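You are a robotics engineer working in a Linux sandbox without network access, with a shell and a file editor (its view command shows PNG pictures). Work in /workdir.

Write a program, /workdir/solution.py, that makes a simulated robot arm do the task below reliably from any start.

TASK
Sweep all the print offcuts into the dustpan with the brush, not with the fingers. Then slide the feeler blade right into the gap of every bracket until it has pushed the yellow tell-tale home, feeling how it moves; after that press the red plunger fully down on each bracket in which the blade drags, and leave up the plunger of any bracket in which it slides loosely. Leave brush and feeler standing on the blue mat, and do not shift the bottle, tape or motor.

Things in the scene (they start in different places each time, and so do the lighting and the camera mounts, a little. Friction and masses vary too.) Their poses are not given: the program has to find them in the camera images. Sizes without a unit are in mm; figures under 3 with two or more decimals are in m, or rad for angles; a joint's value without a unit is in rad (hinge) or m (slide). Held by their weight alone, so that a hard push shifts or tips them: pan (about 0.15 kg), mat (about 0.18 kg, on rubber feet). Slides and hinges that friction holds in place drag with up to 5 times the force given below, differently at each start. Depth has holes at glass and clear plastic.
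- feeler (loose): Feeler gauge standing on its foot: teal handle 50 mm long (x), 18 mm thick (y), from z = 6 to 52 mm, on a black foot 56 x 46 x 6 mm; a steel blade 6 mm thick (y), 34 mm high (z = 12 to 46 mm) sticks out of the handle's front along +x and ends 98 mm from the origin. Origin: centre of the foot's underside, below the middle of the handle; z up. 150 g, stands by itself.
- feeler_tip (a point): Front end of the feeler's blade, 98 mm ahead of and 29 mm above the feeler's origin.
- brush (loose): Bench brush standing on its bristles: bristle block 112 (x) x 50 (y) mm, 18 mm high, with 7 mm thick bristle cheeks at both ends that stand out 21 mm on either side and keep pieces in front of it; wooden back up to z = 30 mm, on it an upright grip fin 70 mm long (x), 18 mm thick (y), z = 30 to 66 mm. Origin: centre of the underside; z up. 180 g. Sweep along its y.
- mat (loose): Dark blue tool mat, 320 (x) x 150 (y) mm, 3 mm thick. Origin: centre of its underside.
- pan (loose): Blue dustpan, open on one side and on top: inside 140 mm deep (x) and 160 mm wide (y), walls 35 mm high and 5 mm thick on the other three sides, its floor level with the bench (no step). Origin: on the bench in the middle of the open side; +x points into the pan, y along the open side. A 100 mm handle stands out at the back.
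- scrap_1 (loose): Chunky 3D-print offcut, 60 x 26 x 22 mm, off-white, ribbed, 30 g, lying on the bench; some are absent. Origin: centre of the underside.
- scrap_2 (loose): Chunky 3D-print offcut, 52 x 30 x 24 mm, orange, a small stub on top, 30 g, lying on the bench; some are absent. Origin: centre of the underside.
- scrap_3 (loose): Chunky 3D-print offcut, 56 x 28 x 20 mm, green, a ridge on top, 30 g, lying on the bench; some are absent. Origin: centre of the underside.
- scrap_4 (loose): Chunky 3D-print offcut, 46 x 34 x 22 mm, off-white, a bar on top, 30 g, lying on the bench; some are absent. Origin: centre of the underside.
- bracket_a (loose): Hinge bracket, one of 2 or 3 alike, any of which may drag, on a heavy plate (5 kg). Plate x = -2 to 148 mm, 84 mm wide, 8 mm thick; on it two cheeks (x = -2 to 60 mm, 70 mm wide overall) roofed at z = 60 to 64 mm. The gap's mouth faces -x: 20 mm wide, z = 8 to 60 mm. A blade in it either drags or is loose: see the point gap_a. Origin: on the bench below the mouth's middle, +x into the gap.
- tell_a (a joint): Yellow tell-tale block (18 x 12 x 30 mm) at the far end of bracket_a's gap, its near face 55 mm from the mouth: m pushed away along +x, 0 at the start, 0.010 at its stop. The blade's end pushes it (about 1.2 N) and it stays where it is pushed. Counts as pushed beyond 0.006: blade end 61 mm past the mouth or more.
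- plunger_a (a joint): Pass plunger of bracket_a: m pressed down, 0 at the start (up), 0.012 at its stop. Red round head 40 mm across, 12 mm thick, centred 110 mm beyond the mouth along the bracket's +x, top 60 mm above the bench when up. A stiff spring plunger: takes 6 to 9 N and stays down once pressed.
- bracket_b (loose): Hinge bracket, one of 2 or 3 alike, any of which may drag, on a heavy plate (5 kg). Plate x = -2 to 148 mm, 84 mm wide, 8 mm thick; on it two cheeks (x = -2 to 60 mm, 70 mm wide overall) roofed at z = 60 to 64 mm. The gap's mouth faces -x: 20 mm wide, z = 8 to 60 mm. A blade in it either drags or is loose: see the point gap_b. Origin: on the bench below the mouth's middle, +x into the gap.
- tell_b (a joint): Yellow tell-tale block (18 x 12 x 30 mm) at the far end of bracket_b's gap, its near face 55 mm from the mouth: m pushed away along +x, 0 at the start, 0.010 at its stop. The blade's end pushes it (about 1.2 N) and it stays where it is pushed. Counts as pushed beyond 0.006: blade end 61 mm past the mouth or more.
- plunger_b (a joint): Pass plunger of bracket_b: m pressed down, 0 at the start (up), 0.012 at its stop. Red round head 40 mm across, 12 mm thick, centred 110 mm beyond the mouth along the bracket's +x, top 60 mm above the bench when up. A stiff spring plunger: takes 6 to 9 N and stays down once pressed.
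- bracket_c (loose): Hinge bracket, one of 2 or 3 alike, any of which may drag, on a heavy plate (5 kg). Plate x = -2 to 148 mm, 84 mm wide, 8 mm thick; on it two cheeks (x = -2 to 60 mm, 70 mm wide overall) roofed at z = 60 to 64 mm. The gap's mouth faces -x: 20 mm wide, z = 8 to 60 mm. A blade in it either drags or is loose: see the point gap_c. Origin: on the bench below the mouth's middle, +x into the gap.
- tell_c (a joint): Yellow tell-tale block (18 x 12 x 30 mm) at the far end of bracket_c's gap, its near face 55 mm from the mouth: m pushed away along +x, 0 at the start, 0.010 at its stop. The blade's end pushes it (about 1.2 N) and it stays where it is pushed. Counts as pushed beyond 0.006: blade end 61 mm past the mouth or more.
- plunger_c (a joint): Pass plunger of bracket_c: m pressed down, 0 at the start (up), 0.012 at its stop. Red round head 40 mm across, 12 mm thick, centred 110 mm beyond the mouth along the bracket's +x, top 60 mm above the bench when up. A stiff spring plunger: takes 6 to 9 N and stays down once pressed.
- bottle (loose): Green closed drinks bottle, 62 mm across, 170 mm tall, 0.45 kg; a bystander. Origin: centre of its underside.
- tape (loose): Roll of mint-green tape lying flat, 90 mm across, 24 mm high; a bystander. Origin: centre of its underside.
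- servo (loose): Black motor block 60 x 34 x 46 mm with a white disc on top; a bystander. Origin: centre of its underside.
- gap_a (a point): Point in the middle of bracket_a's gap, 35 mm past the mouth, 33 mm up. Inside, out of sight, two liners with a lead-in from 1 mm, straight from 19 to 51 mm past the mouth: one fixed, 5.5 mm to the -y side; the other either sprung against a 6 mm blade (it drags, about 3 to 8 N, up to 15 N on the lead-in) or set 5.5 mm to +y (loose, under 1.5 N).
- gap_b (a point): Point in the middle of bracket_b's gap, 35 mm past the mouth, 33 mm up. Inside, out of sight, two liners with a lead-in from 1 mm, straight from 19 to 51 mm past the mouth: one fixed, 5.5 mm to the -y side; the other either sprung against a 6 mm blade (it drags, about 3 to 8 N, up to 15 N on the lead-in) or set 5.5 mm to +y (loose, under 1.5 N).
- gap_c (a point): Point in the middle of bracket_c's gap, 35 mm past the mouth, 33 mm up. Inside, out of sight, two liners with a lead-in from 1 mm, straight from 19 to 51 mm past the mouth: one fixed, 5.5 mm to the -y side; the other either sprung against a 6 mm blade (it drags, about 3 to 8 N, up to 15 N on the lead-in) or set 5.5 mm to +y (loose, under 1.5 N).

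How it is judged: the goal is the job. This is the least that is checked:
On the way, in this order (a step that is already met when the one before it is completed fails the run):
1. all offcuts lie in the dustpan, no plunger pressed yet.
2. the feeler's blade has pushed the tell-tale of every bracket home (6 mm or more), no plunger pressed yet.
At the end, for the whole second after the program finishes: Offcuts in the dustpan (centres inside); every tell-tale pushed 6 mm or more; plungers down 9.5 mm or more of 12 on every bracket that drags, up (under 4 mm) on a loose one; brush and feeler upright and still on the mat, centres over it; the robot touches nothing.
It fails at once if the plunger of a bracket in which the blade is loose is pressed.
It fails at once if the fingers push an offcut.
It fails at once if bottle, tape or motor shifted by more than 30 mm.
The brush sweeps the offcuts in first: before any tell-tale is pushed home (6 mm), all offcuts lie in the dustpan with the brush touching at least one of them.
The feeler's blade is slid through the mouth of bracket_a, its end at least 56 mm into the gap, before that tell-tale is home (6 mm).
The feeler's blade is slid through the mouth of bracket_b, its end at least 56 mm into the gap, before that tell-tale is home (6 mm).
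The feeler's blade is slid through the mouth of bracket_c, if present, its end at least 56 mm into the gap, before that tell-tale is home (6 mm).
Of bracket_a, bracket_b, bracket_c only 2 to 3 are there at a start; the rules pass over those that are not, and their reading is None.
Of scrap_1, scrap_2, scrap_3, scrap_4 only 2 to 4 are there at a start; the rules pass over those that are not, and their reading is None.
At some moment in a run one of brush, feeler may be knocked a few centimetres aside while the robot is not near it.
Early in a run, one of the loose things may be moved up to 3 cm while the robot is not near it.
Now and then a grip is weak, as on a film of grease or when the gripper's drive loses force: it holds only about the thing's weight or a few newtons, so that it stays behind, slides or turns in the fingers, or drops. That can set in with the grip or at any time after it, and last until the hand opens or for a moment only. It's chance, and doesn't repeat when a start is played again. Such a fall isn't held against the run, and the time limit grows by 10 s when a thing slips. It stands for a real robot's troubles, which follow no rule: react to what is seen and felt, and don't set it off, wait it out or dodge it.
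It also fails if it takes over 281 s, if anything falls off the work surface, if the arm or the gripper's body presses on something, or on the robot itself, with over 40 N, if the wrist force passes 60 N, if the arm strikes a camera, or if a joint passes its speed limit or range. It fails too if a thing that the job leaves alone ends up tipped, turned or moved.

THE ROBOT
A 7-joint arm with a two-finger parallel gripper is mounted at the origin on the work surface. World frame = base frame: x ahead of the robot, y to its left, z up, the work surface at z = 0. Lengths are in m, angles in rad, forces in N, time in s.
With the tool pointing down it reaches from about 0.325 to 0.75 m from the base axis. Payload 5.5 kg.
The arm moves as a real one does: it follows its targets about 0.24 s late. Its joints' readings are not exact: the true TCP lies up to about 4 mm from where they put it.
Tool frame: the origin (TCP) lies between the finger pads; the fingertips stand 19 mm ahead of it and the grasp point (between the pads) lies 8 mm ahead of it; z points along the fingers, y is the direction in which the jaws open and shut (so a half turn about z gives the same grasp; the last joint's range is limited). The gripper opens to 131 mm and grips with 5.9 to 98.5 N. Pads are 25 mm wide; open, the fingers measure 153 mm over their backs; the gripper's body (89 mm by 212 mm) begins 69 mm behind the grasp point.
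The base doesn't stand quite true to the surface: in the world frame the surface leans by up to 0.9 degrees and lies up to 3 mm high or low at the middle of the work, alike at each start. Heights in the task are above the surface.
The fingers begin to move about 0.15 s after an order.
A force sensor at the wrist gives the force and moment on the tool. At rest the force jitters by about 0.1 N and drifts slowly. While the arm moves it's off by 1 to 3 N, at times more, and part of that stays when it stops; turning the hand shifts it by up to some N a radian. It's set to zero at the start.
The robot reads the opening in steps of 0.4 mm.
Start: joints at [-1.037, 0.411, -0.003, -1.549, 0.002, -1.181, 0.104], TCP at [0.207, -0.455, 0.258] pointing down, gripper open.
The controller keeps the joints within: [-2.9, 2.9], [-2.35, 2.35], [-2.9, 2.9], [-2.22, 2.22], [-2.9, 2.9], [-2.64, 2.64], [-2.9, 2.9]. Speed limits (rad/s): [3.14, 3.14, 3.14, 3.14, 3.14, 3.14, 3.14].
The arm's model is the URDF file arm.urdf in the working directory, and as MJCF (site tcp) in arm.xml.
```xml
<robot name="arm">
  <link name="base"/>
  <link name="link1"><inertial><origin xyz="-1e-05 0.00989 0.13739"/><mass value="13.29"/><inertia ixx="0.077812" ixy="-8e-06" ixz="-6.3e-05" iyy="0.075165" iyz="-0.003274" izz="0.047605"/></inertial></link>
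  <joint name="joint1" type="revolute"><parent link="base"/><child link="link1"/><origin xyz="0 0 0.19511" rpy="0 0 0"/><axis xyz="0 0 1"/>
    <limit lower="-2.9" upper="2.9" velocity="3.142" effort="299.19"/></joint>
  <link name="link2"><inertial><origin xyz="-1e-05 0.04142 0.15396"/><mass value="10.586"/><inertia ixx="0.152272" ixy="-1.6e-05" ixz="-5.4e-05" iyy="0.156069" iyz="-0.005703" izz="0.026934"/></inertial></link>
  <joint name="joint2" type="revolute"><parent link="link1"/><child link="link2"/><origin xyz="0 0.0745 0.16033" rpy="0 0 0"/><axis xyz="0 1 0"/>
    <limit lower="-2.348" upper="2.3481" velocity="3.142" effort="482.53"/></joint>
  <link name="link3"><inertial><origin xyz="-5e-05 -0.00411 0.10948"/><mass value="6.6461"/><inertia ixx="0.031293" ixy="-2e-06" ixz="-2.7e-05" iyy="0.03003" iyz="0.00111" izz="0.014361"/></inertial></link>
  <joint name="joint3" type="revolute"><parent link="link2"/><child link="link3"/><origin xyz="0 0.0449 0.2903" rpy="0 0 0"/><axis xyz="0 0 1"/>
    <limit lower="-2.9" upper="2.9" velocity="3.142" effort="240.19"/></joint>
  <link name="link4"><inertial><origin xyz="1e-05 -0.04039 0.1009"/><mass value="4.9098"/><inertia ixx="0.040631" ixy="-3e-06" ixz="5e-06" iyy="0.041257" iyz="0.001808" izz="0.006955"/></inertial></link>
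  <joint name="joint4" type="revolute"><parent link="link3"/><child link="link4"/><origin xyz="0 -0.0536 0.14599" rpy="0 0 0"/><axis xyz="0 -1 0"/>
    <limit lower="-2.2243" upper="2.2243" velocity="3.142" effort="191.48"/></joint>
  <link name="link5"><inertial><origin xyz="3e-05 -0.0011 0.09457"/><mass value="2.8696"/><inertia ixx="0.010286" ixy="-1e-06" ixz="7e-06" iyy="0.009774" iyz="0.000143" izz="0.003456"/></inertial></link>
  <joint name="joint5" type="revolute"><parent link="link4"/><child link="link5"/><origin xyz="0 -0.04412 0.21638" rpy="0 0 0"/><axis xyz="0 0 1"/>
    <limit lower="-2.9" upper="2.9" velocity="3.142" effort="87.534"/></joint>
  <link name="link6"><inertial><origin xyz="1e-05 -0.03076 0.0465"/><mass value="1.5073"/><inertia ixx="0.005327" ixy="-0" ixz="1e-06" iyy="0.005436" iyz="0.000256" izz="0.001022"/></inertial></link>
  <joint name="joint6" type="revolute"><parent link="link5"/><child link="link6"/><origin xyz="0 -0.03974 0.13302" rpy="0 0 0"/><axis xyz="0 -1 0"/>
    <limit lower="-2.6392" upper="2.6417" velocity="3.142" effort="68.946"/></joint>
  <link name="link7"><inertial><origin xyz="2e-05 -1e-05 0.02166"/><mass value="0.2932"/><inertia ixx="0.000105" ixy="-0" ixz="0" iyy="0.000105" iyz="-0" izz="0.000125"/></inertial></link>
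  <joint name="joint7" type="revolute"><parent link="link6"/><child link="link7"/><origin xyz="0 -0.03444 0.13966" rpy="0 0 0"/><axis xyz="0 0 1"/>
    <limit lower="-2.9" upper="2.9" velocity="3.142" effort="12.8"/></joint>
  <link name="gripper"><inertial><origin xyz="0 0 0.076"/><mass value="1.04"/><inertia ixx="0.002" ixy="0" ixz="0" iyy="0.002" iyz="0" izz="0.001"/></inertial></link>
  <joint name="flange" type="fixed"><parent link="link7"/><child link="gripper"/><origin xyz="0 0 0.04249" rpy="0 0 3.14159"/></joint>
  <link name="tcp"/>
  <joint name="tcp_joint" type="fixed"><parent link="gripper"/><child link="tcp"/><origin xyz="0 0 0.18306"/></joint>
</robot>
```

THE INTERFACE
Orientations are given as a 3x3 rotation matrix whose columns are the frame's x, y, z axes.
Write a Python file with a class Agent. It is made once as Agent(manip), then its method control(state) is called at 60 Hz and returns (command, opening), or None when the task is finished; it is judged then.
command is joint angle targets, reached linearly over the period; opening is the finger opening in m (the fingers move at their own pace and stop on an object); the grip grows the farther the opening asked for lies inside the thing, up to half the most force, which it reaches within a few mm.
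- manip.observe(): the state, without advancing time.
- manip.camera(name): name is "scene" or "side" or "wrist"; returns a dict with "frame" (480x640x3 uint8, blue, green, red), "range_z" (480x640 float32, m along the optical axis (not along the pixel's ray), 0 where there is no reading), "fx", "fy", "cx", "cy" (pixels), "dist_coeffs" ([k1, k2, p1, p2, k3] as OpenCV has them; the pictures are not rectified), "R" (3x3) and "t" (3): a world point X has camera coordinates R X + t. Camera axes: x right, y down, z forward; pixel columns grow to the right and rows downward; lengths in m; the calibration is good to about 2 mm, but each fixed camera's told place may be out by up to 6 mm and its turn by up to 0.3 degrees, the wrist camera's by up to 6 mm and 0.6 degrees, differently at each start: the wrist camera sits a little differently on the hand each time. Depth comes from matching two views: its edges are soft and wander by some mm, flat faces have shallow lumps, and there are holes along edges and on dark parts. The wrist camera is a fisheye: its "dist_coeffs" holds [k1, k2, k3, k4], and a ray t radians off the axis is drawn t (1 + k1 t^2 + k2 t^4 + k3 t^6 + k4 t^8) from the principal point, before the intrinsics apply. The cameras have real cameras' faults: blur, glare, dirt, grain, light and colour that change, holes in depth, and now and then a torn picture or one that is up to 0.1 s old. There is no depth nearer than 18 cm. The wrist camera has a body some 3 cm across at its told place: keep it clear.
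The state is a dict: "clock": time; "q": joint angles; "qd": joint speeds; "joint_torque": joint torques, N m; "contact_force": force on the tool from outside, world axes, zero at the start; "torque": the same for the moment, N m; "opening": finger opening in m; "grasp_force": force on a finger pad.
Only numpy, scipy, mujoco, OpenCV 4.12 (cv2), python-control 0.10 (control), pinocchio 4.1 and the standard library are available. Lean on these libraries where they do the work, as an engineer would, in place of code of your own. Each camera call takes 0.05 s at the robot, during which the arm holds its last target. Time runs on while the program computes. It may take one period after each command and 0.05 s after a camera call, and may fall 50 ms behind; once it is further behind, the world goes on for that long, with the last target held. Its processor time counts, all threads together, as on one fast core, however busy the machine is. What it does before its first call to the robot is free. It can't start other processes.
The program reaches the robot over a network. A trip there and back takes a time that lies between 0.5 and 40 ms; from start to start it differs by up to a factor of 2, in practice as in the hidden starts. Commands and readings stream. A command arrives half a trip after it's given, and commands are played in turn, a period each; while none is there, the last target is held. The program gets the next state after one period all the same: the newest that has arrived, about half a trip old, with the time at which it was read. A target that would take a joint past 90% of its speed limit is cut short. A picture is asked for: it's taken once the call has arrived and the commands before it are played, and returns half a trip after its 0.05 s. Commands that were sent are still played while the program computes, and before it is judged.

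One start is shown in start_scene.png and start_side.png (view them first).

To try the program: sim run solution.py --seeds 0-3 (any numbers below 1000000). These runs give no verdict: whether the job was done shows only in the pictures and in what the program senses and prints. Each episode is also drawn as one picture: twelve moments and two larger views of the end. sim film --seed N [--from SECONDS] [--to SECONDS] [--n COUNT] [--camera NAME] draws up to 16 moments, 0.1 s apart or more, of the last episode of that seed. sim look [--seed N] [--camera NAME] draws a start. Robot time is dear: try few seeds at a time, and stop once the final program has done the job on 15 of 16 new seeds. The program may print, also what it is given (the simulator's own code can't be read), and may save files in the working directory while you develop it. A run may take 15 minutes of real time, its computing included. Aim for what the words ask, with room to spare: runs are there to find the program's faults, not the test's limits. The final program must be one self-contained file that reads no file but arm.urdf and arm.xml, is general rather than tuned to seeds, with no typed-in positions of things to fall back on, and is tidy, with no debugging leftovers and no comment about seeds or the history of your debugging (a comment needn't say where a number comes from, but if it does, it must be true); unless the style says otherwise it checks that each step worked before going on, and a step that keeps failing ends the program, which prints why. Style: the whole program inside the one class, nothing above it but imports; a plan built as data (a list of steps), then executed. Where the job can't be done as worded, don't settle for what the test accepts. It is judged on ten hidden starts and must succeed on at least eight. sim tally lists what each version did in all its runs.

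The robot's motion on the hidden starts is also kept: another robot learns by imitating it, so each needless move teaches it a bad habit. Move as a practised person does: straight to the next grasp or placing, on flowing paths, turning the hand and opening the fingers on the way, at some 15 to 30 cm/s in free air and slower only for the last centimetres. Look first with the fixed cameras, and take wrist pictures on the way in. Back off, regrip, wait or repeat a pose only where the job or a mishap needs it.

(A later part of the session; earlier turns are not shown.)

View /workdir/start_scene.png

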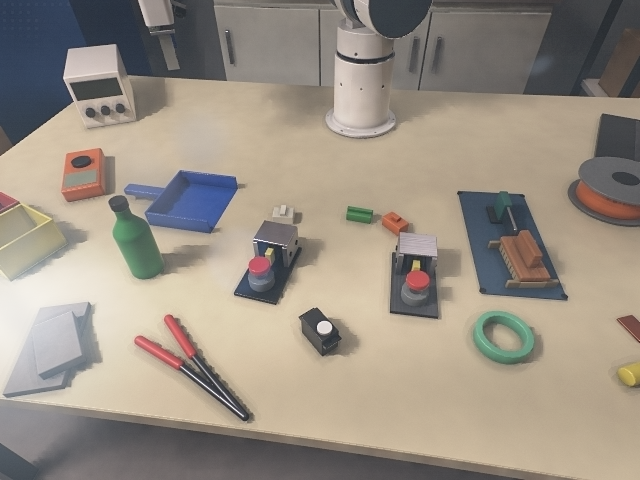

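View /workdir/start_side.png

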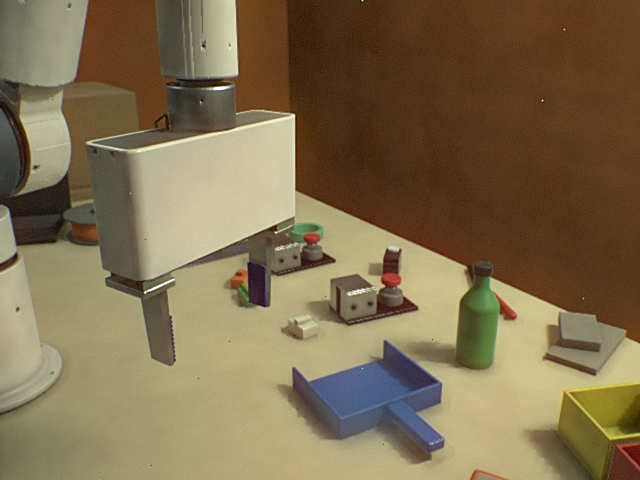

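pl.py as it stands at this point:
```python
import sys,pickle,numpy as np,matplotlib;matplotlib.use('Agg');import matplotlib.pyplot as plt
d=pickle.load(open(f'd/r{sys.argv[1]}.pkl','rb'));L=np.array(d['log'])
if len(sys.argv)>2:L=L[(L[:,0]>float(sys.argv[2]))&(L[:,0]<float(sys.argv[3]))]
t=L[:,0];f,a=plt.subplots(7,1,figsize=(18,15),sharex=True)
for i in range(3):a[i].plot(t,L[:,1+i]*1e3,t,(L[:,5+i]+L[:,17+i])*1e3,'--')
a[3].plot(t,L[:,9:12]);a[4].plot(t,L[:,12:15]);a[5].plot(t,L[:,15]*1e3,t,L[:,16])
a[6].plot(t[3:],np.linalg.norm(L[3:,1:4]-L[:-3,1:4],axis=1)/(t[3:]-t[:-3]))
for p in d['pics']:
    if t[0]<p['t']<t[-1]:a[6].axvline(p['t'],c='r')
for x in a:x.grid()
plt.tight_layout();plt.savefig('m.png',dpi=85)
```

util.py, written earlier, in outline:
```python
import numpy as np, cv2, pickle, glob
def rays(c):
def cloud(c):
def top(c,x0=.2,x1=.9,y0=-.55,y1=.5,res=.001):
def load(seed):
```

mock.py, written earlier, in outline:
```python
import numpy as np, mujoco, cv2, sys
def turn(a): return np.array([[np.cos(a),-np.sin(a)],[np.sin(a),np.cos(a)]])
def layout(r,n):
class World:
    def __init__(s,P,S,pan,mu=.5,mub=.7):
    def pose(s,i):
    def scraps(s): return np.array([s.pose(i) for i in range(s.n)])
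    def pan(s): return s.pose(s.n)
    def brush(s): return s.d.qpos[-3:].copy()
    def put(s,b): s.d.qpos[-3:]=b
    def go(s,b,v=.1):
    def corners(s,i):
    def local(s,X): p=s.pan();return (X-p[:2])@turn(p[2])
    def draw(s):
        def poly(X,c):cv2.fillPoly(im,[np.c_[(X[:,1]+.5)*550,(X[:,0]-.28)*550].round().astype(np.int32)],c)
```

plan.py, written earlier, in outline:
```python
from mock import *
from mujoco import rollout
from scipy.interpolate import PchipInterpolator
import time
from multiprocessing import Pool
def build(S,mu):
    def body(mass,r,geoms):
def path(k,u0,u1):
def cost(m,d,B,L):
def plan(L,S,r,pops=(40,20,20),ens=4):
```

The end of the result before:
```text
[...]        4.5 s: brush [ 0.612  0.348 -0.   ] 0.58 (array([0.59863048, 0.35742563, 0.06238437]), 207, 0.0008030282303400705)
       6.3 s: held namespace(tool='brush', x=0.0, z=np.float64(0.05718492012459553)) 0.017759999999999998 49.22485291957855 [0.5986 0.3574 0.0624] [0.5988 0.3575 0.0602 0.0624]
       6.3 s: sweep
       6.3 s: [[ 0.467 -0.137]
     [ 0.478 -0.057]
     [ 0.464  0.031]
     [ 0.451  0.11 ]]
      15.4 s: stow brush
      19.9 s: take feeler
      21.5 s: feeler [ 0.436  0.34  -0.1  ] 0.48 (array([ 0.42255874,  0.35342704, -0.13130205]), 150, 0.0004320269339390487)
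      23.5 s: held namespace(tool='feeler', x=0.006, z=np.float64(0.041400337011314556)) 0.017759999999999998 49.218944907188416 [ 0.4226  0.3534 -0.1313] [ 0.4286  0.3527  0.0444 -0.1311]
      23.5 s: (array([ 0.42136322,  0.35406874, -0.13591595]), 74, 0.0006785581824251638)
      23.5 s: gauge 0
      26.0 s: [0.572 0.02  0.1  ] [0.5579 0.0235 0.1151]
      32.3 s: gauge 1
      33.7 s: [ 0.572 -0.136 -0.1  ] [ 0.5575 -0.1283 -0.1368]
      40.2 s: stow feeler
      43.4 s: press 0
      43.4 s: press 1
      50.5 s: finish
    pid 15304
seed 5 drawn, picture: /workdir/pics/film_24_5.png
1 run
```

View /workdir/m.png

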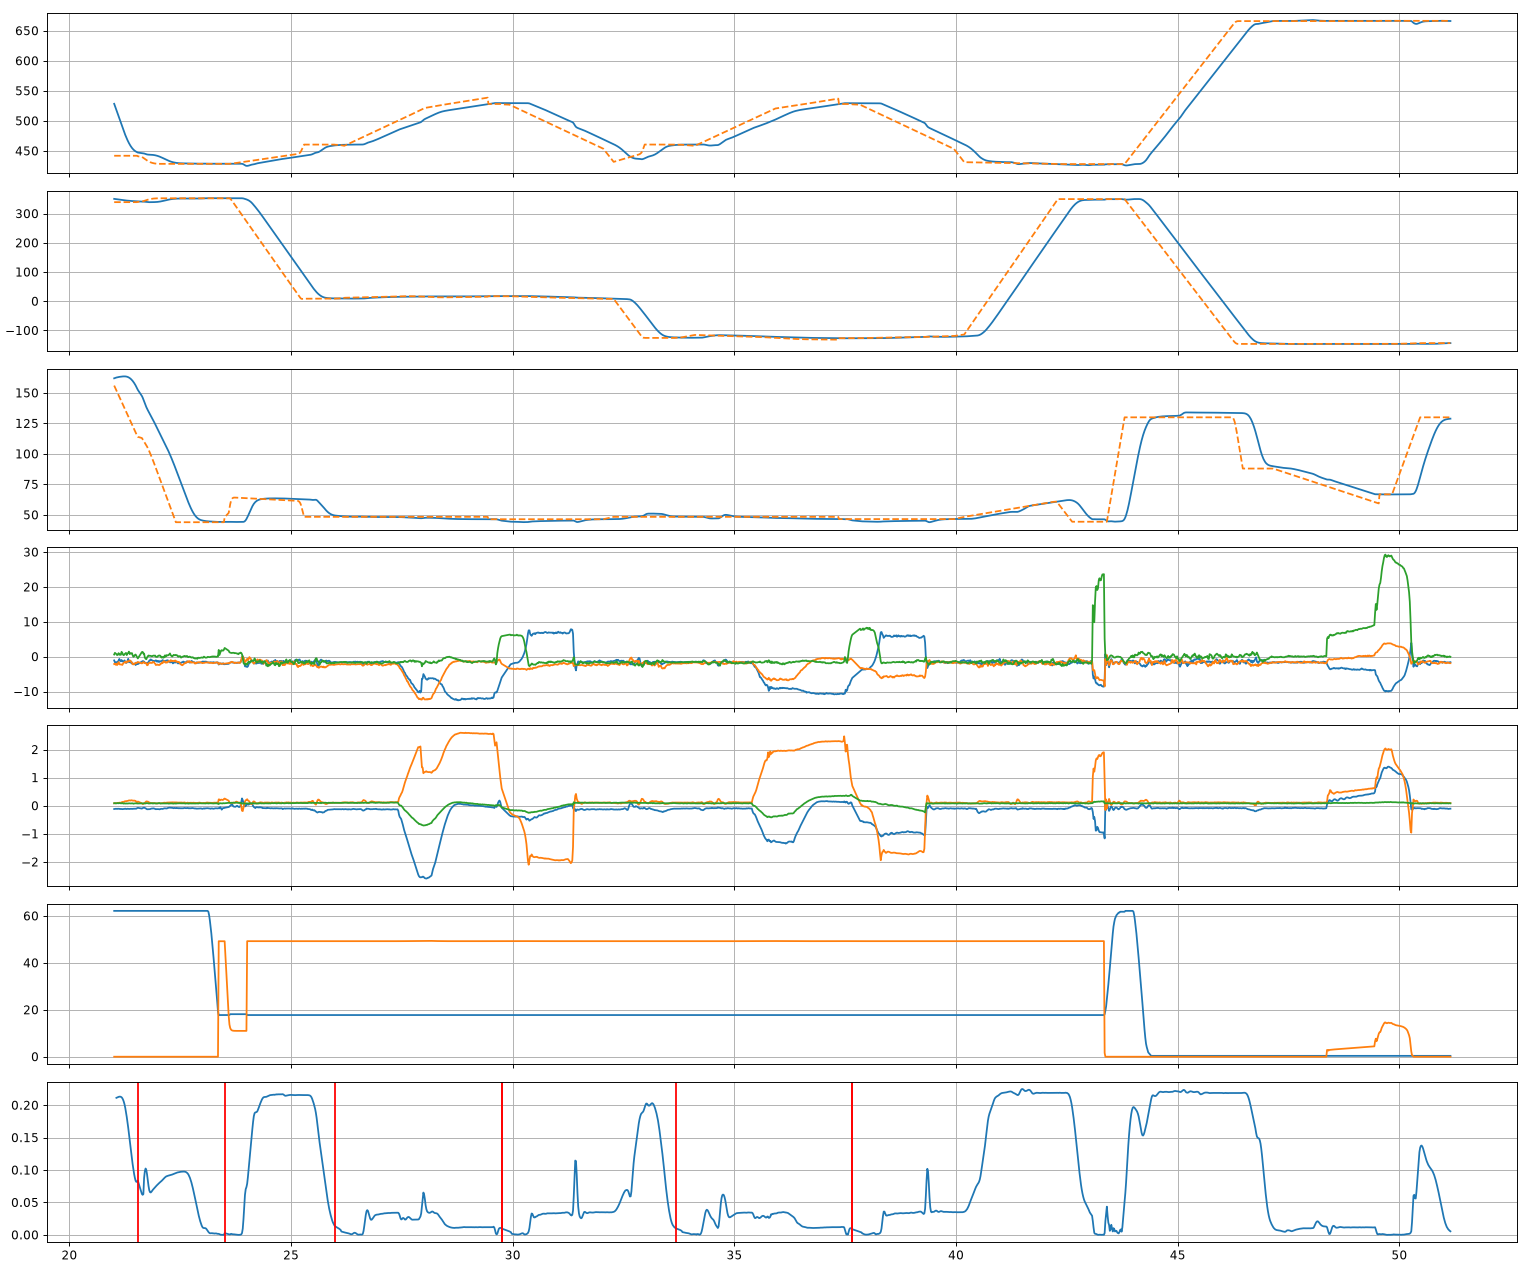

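```bash
cd /workdir; python3 pl.py 5 26 32.5; mv m.png m1.png; python3 pl.py 5 42 51; python3 - <<'E'
from util import *
d=load(5);o=[]
for p in d['pics']:
    if p['name']=='wrist' and p['t']>6:
        c=p['shot'];P,ok=cloud(c);z=cv2.applyColorMap(np.clip((P[...,2]+.005)/.075*255,0,255).astype(np.uint8),cv2.COLORMAP_TURBO); z[~ok]=0
        im=np.hstack([c['frame'][:370],z[:370]]);cv2.putText(im,f"{p['t']:.1f}",(5,20),0,.7,(0,0,255),2);o.append(cv2.resize(im,None,fx=.75,fy=.75))
sheet(o,2)
E
```

View /workdir/m1.png

View /workdir/m.png

View /workdir/m2.png

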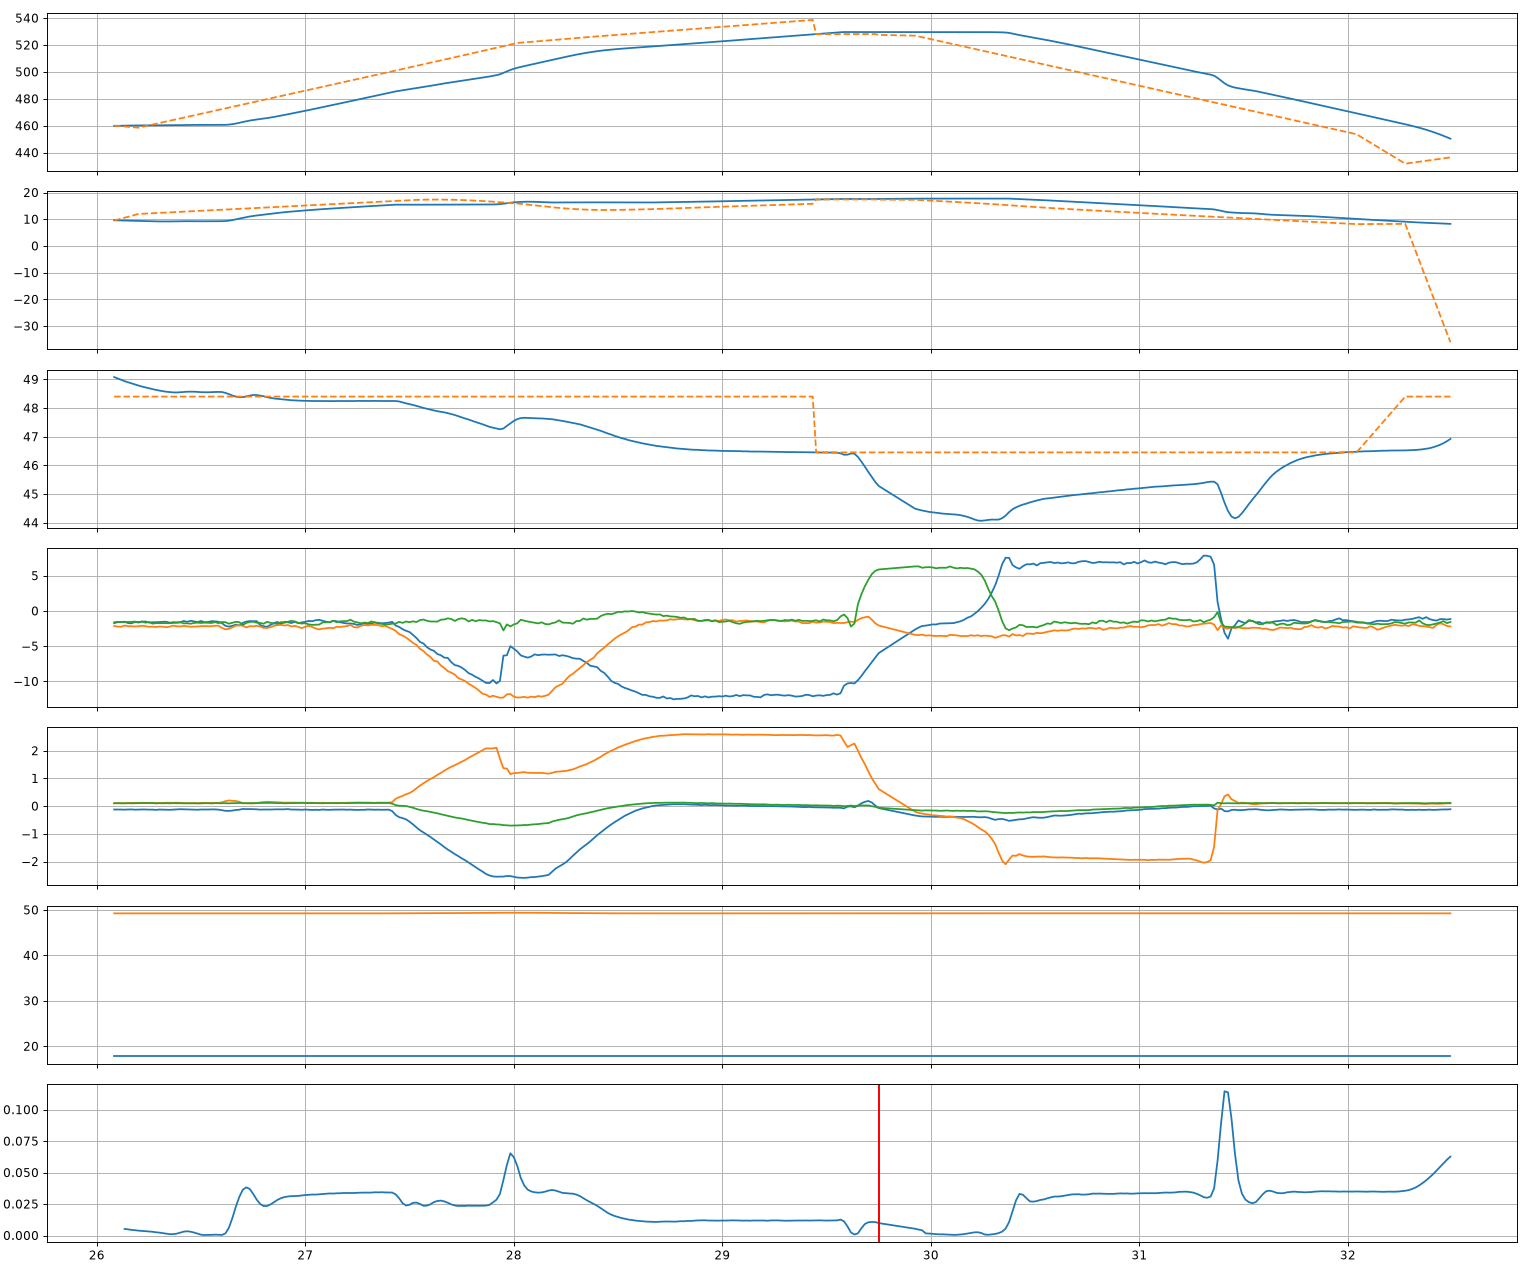

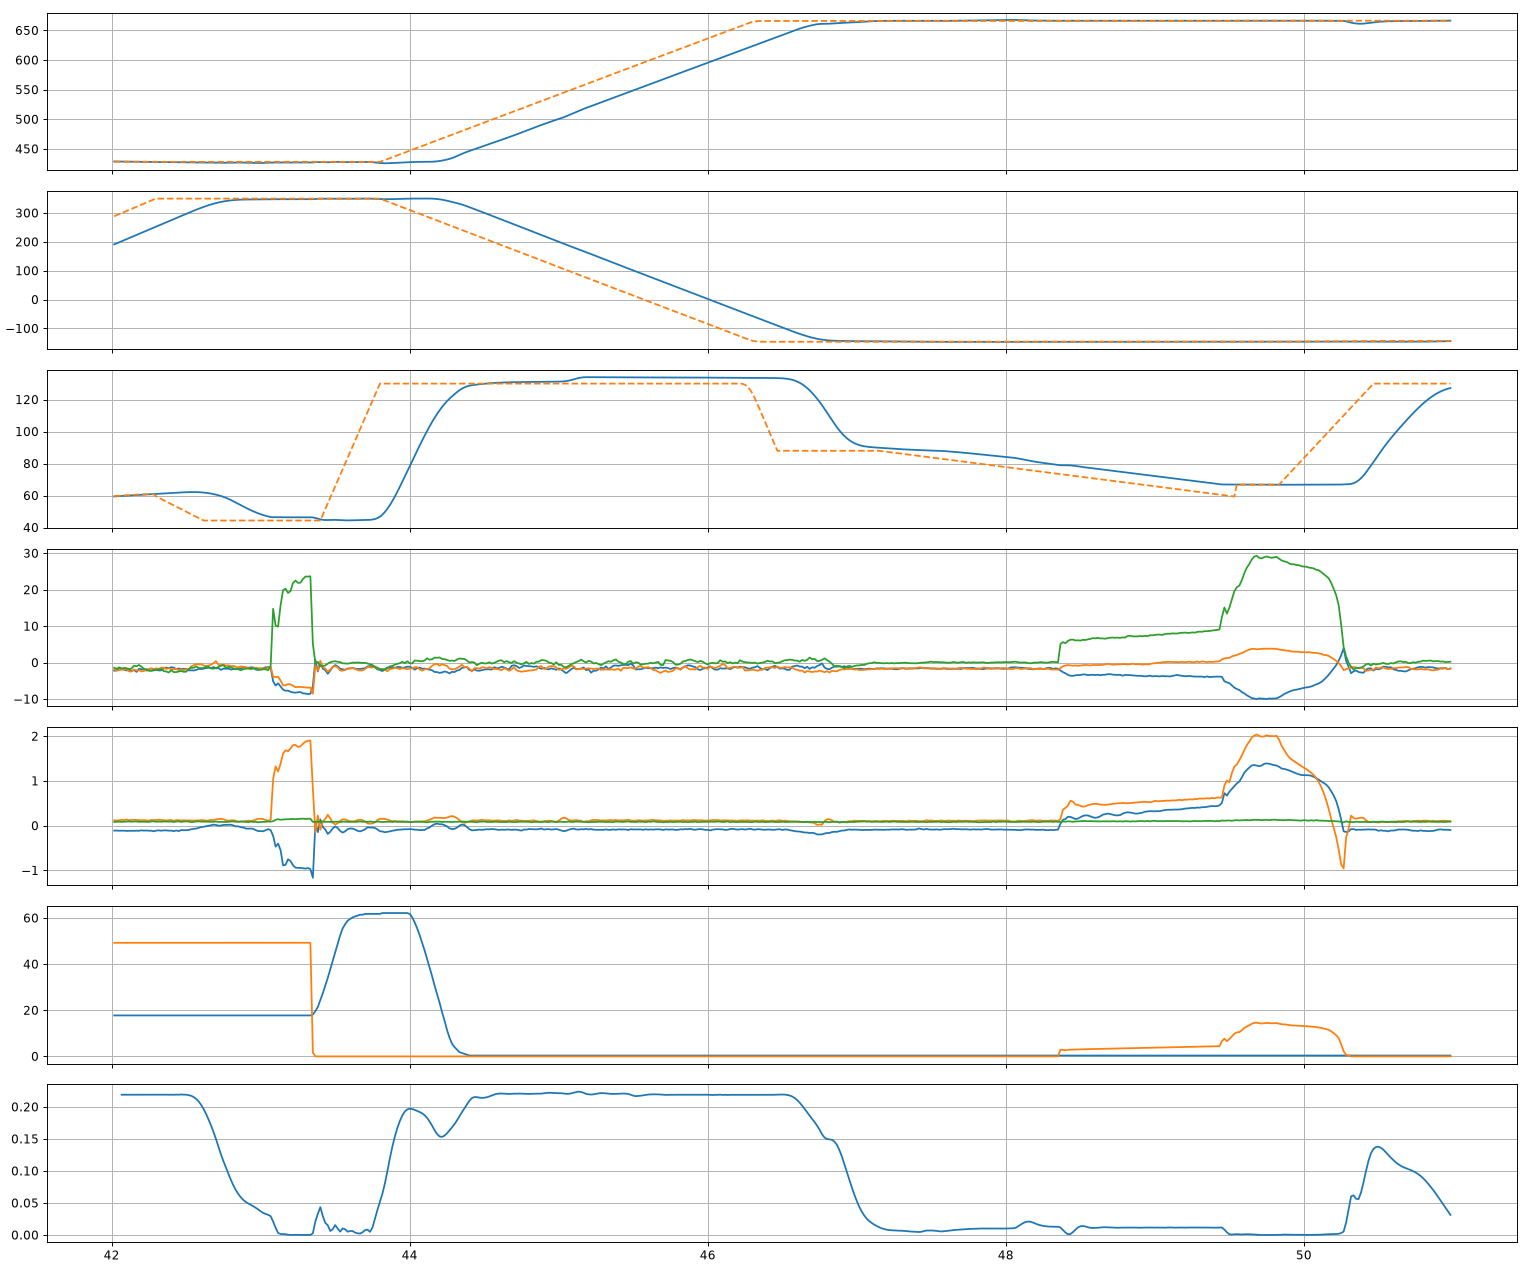

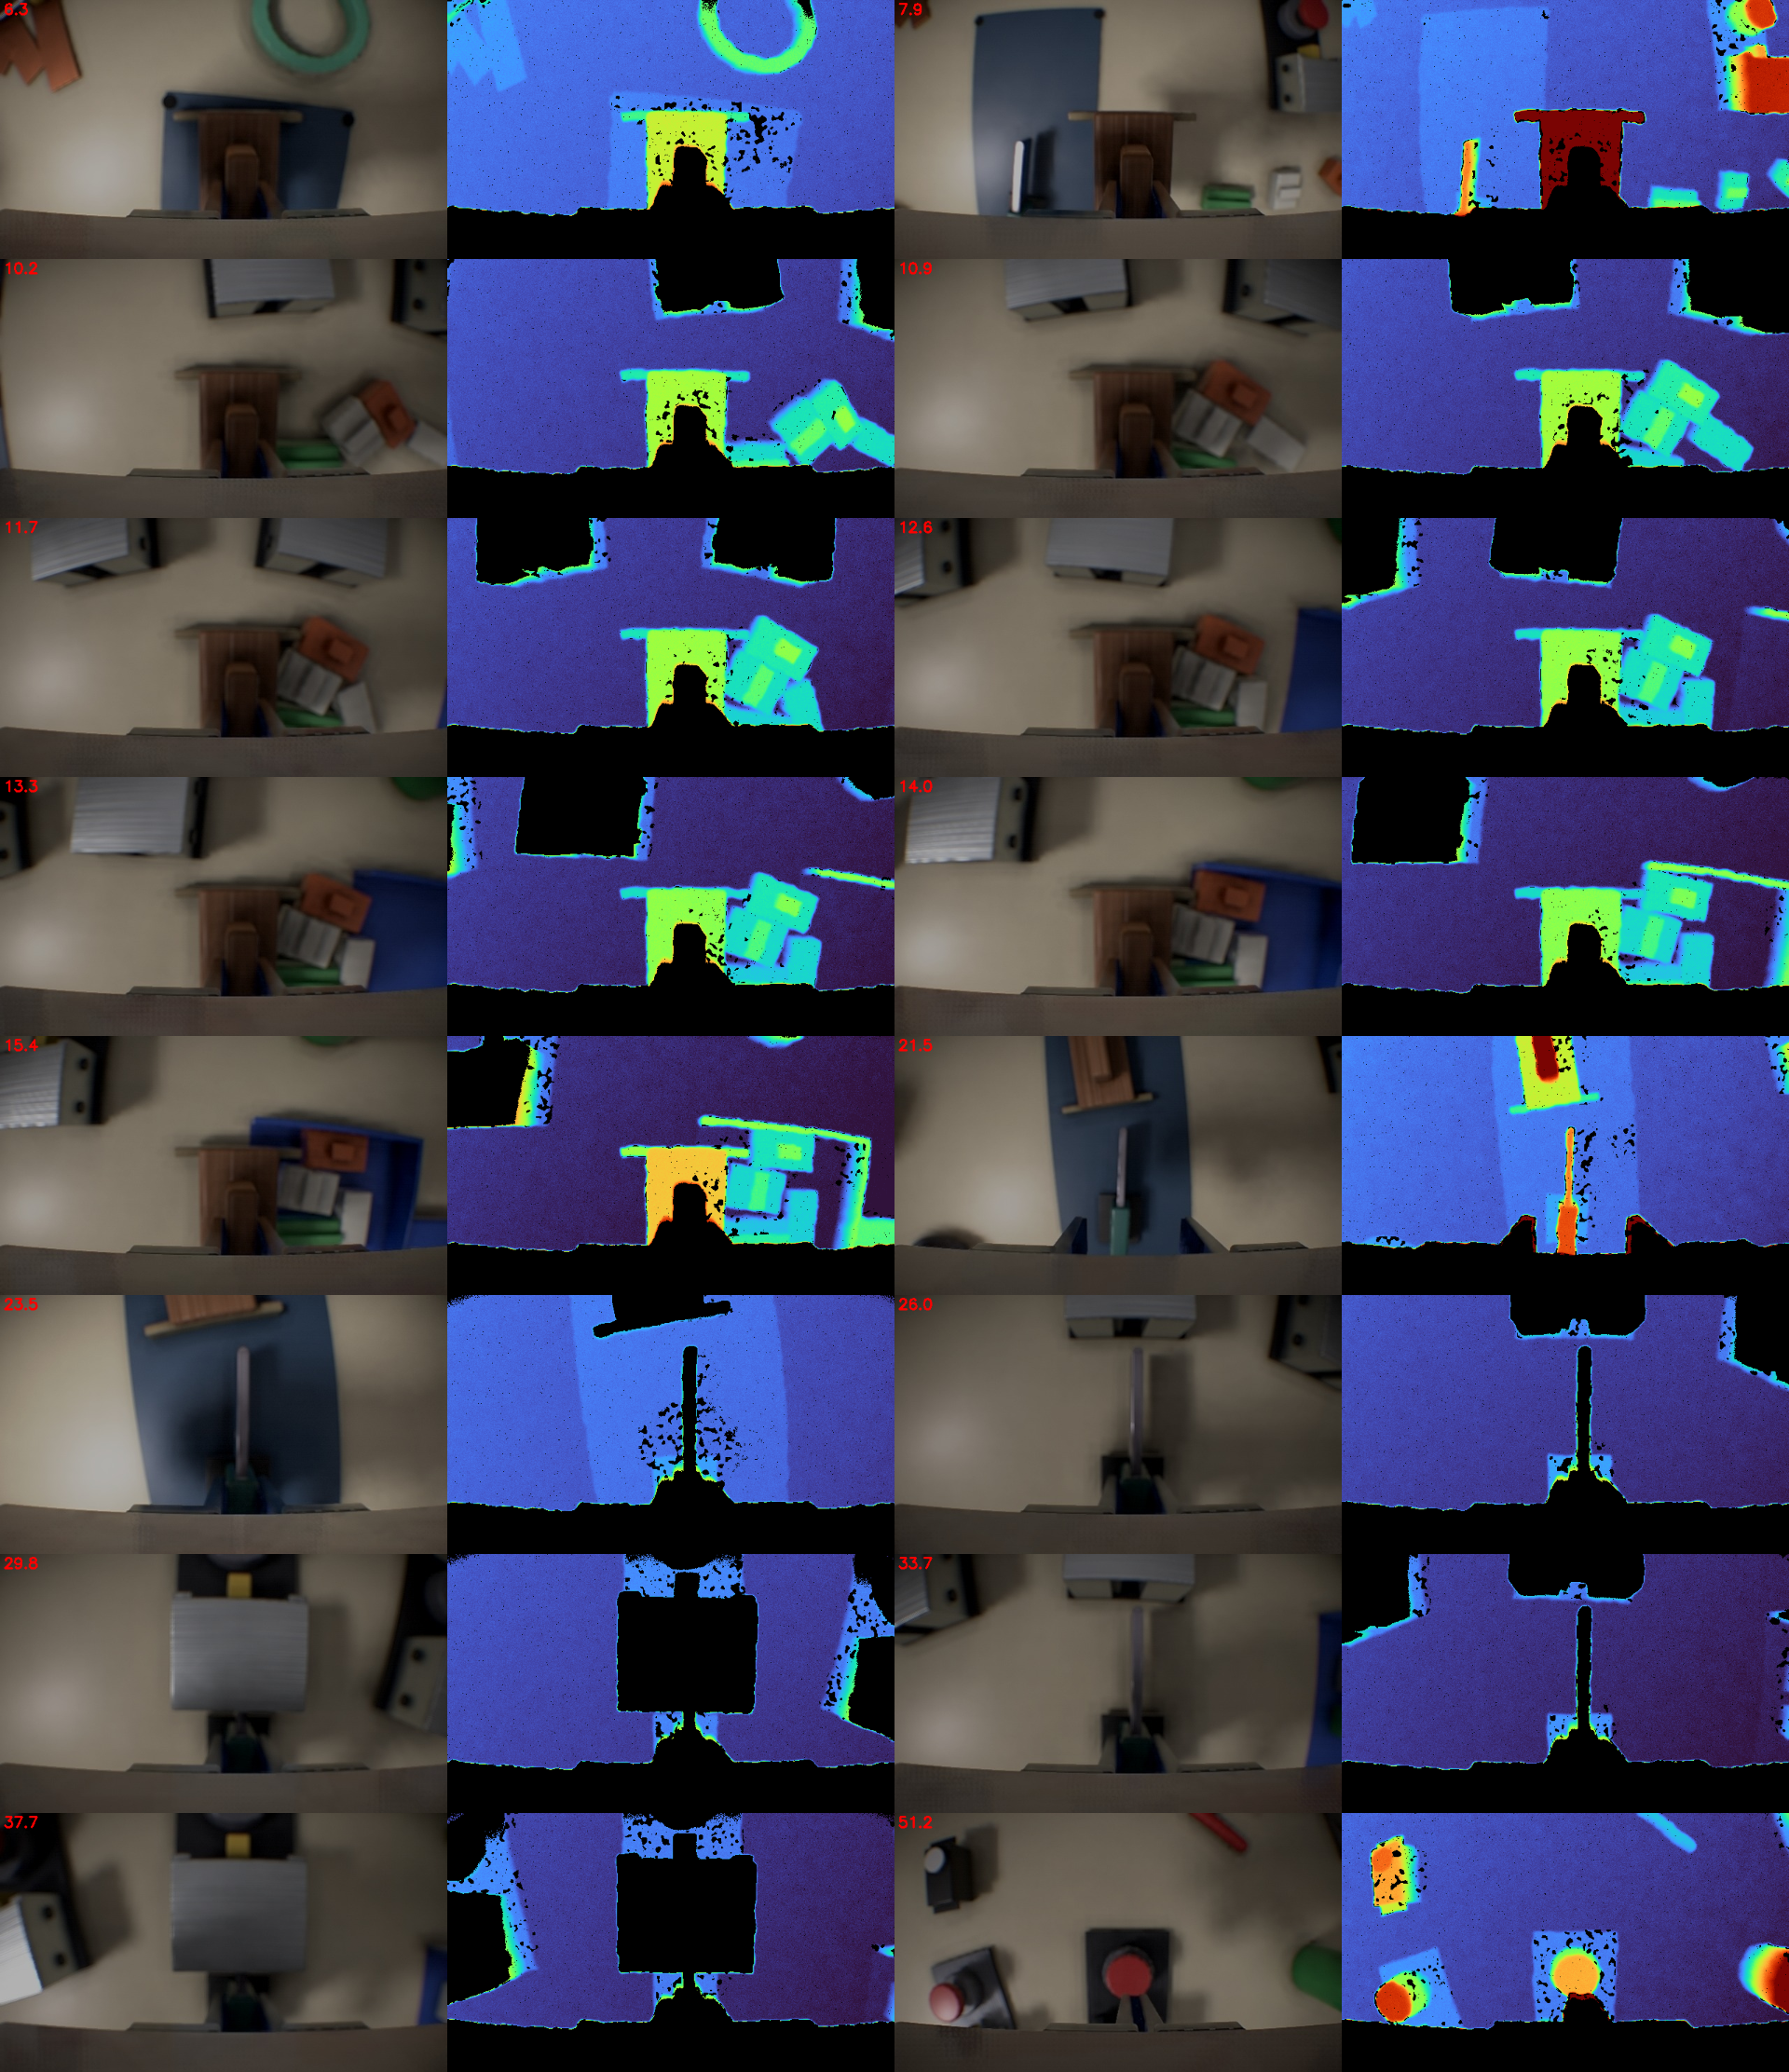

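```bash
cd /workdir; cat > plan3.py <<'E'
from mock import *
from mujoco import rollout
from scipy.interpolate import PchipInterpolator
import time
from multiprocessing import Pool
DT=.03;STEP=.003
def build(S,mu,mub):
    b=('<body><inertial pos="0 0 0" mass="100" diaginertia="100 100 100"/>'+''.join(f'<joint type="{t}" axis="{a}" damping="{100/DT}"/>' for t,a in(('slide','1 0 0'),('slide','0 1 0'),('hinge','0 0 1')))
     +''.join(f'<geom type="box" pos="{x} {y} 0" size="{a} {c} .1" friction="{mub}" contype="2" conaffinity="0"/>' for x,y,a,c in [(0,0,.056,.025),(.0525,0,.0035,.046),(-.0525,0,.0035,.046)])+'</body>')
    for z in S:b+=(f'<body pos="0 0 .01"><joint type="slide" axis="1 0 0"/><joint type="slide" axis="0 1 0"/><joint axis="0 0 1"/><joint type="slide" axis="0 0 1"/>'
       f'<geom type="box" size="{z[0]/2} {z[1]/2} .01" mass=".03" friction="{mu}" conaffinity="3"/></body>')
    return mujoco.MjModel.from_xml_string(f'<mujoco><option timestep="{DT}" gravity="0 0 -3" cone="elliptic" iterations="6" tolerance="1e-4"><flag eulerdamp="disable"/></option><default><geom solref="{2*DT} 1" solimp=".97 .97 .001"/></default><worldbody><geom type="plane" size="1 1 1" friction="{mu}"/>{b}</worldbody></mujoco>')
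def path(k,u0,u1):
    u=np.linspace(u0,u1,int((u1-u0)/STEP))
    c=PchipInterpolator(np.linspace(u0,u1,len(k)),k)(u)
    return np.c_[u,c[:,0],c[:,1]-np.pi/2]
def roll(m,d,B,L):
    x0=np.r_[0,B[0],np.c_[L,np.zeros(len(L))].ravel(),np.zeros(m.nv)]
    f=np.zeros((len(B)-1,m.nv));f[:,:3]=np.diff(B,axis=0)/DT*m.dof_damping[:3]
    st,_=rollout.rollout(m,d,x0,f[None],control_spec=mujoco.mjtState.mjSTATE_QFRC_APPLIED)
    return st[0,:,4:1+m.nq].reshape(len(f),-1,4)[...,:3]
if __name__=='__main__':
    import plan
    E=[]
    for k in range(60):
        r=np.random.default_rng(k);P,S,pan=layout(r,4);mu=r.uniform(.3,.8);mub=r.uniform(.5,1)
        L=np.c_[(P[:,:2]-pan[:2])@turn(pan[2]),P[:,2]-pan[2]]
        kk=np.c_[np.linspace(L[:,1].mean(),0,3),np.zeros(3)];B=path(kk,L[:,0].min()-.08,-.09)
        def truth(P,mu,mub):
            w=World(P,S,pan+[0,-.5,0],mu,mub);W=lambda b:np.r_[b[:2]@turn(pan[2]).T+pan[:2],b[2]+pan[2]]
            w.put(W(B[0]))
            for b in B[1:]:w.go(W(b))
            return (w.scraps()[:,:2]-pan[:2])@turn(pan[2])
        T=truth(P,mu,mub);T2=truth(P+r.normal(size=P.shape)*[.001,.001,.03],mu,mub);T3=truth(P,.55,.75)
        m=build(S,mu,mub);t=time.process_time();Q=roll(m,mujoco.MjData(m),B,L)[-1,:,:2];t=time.process_time()-t
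        m=plan.build(S,mu);x0=np.r_[0,B[0],.5,0,0,L.ravel(),np.zeros(m.nv)];f=np.zeros((len(B)-1,m.nv));f[:,:3]=np.diff(B,axis=0)/plan.DT*m.dof_damping[:3]
        V=rollout.rollout(m,mujoco.MjData(m),x0,f[None],control_spec=mujoco.mjtState.mjSTATE_QFRC_APPLIED)[0][0,-1,7:1+m.nq].reshape(-1,3)[:,:2]
        E.append([np.linalg.norm(X-T,axis=1).max()*1e3 for X in (T2,T3,Q,V)]+[t*1e3])
    print('noise, friction, coulomb, viscous, ms');print(np.percentile(E,[25,50,75],axis=0).round(1))
E
OMP_NUM_THREADS=1 python3 plan3.py
```

```text
noise, friction, coulomb, viscous, ms
[[ 4.3  3.8 24.5 18.7  7.5]
 [ 9.4  7.1 36.8 29.8  8.5]
 [32.  27.6 50.8 58.5  9.3]]
```

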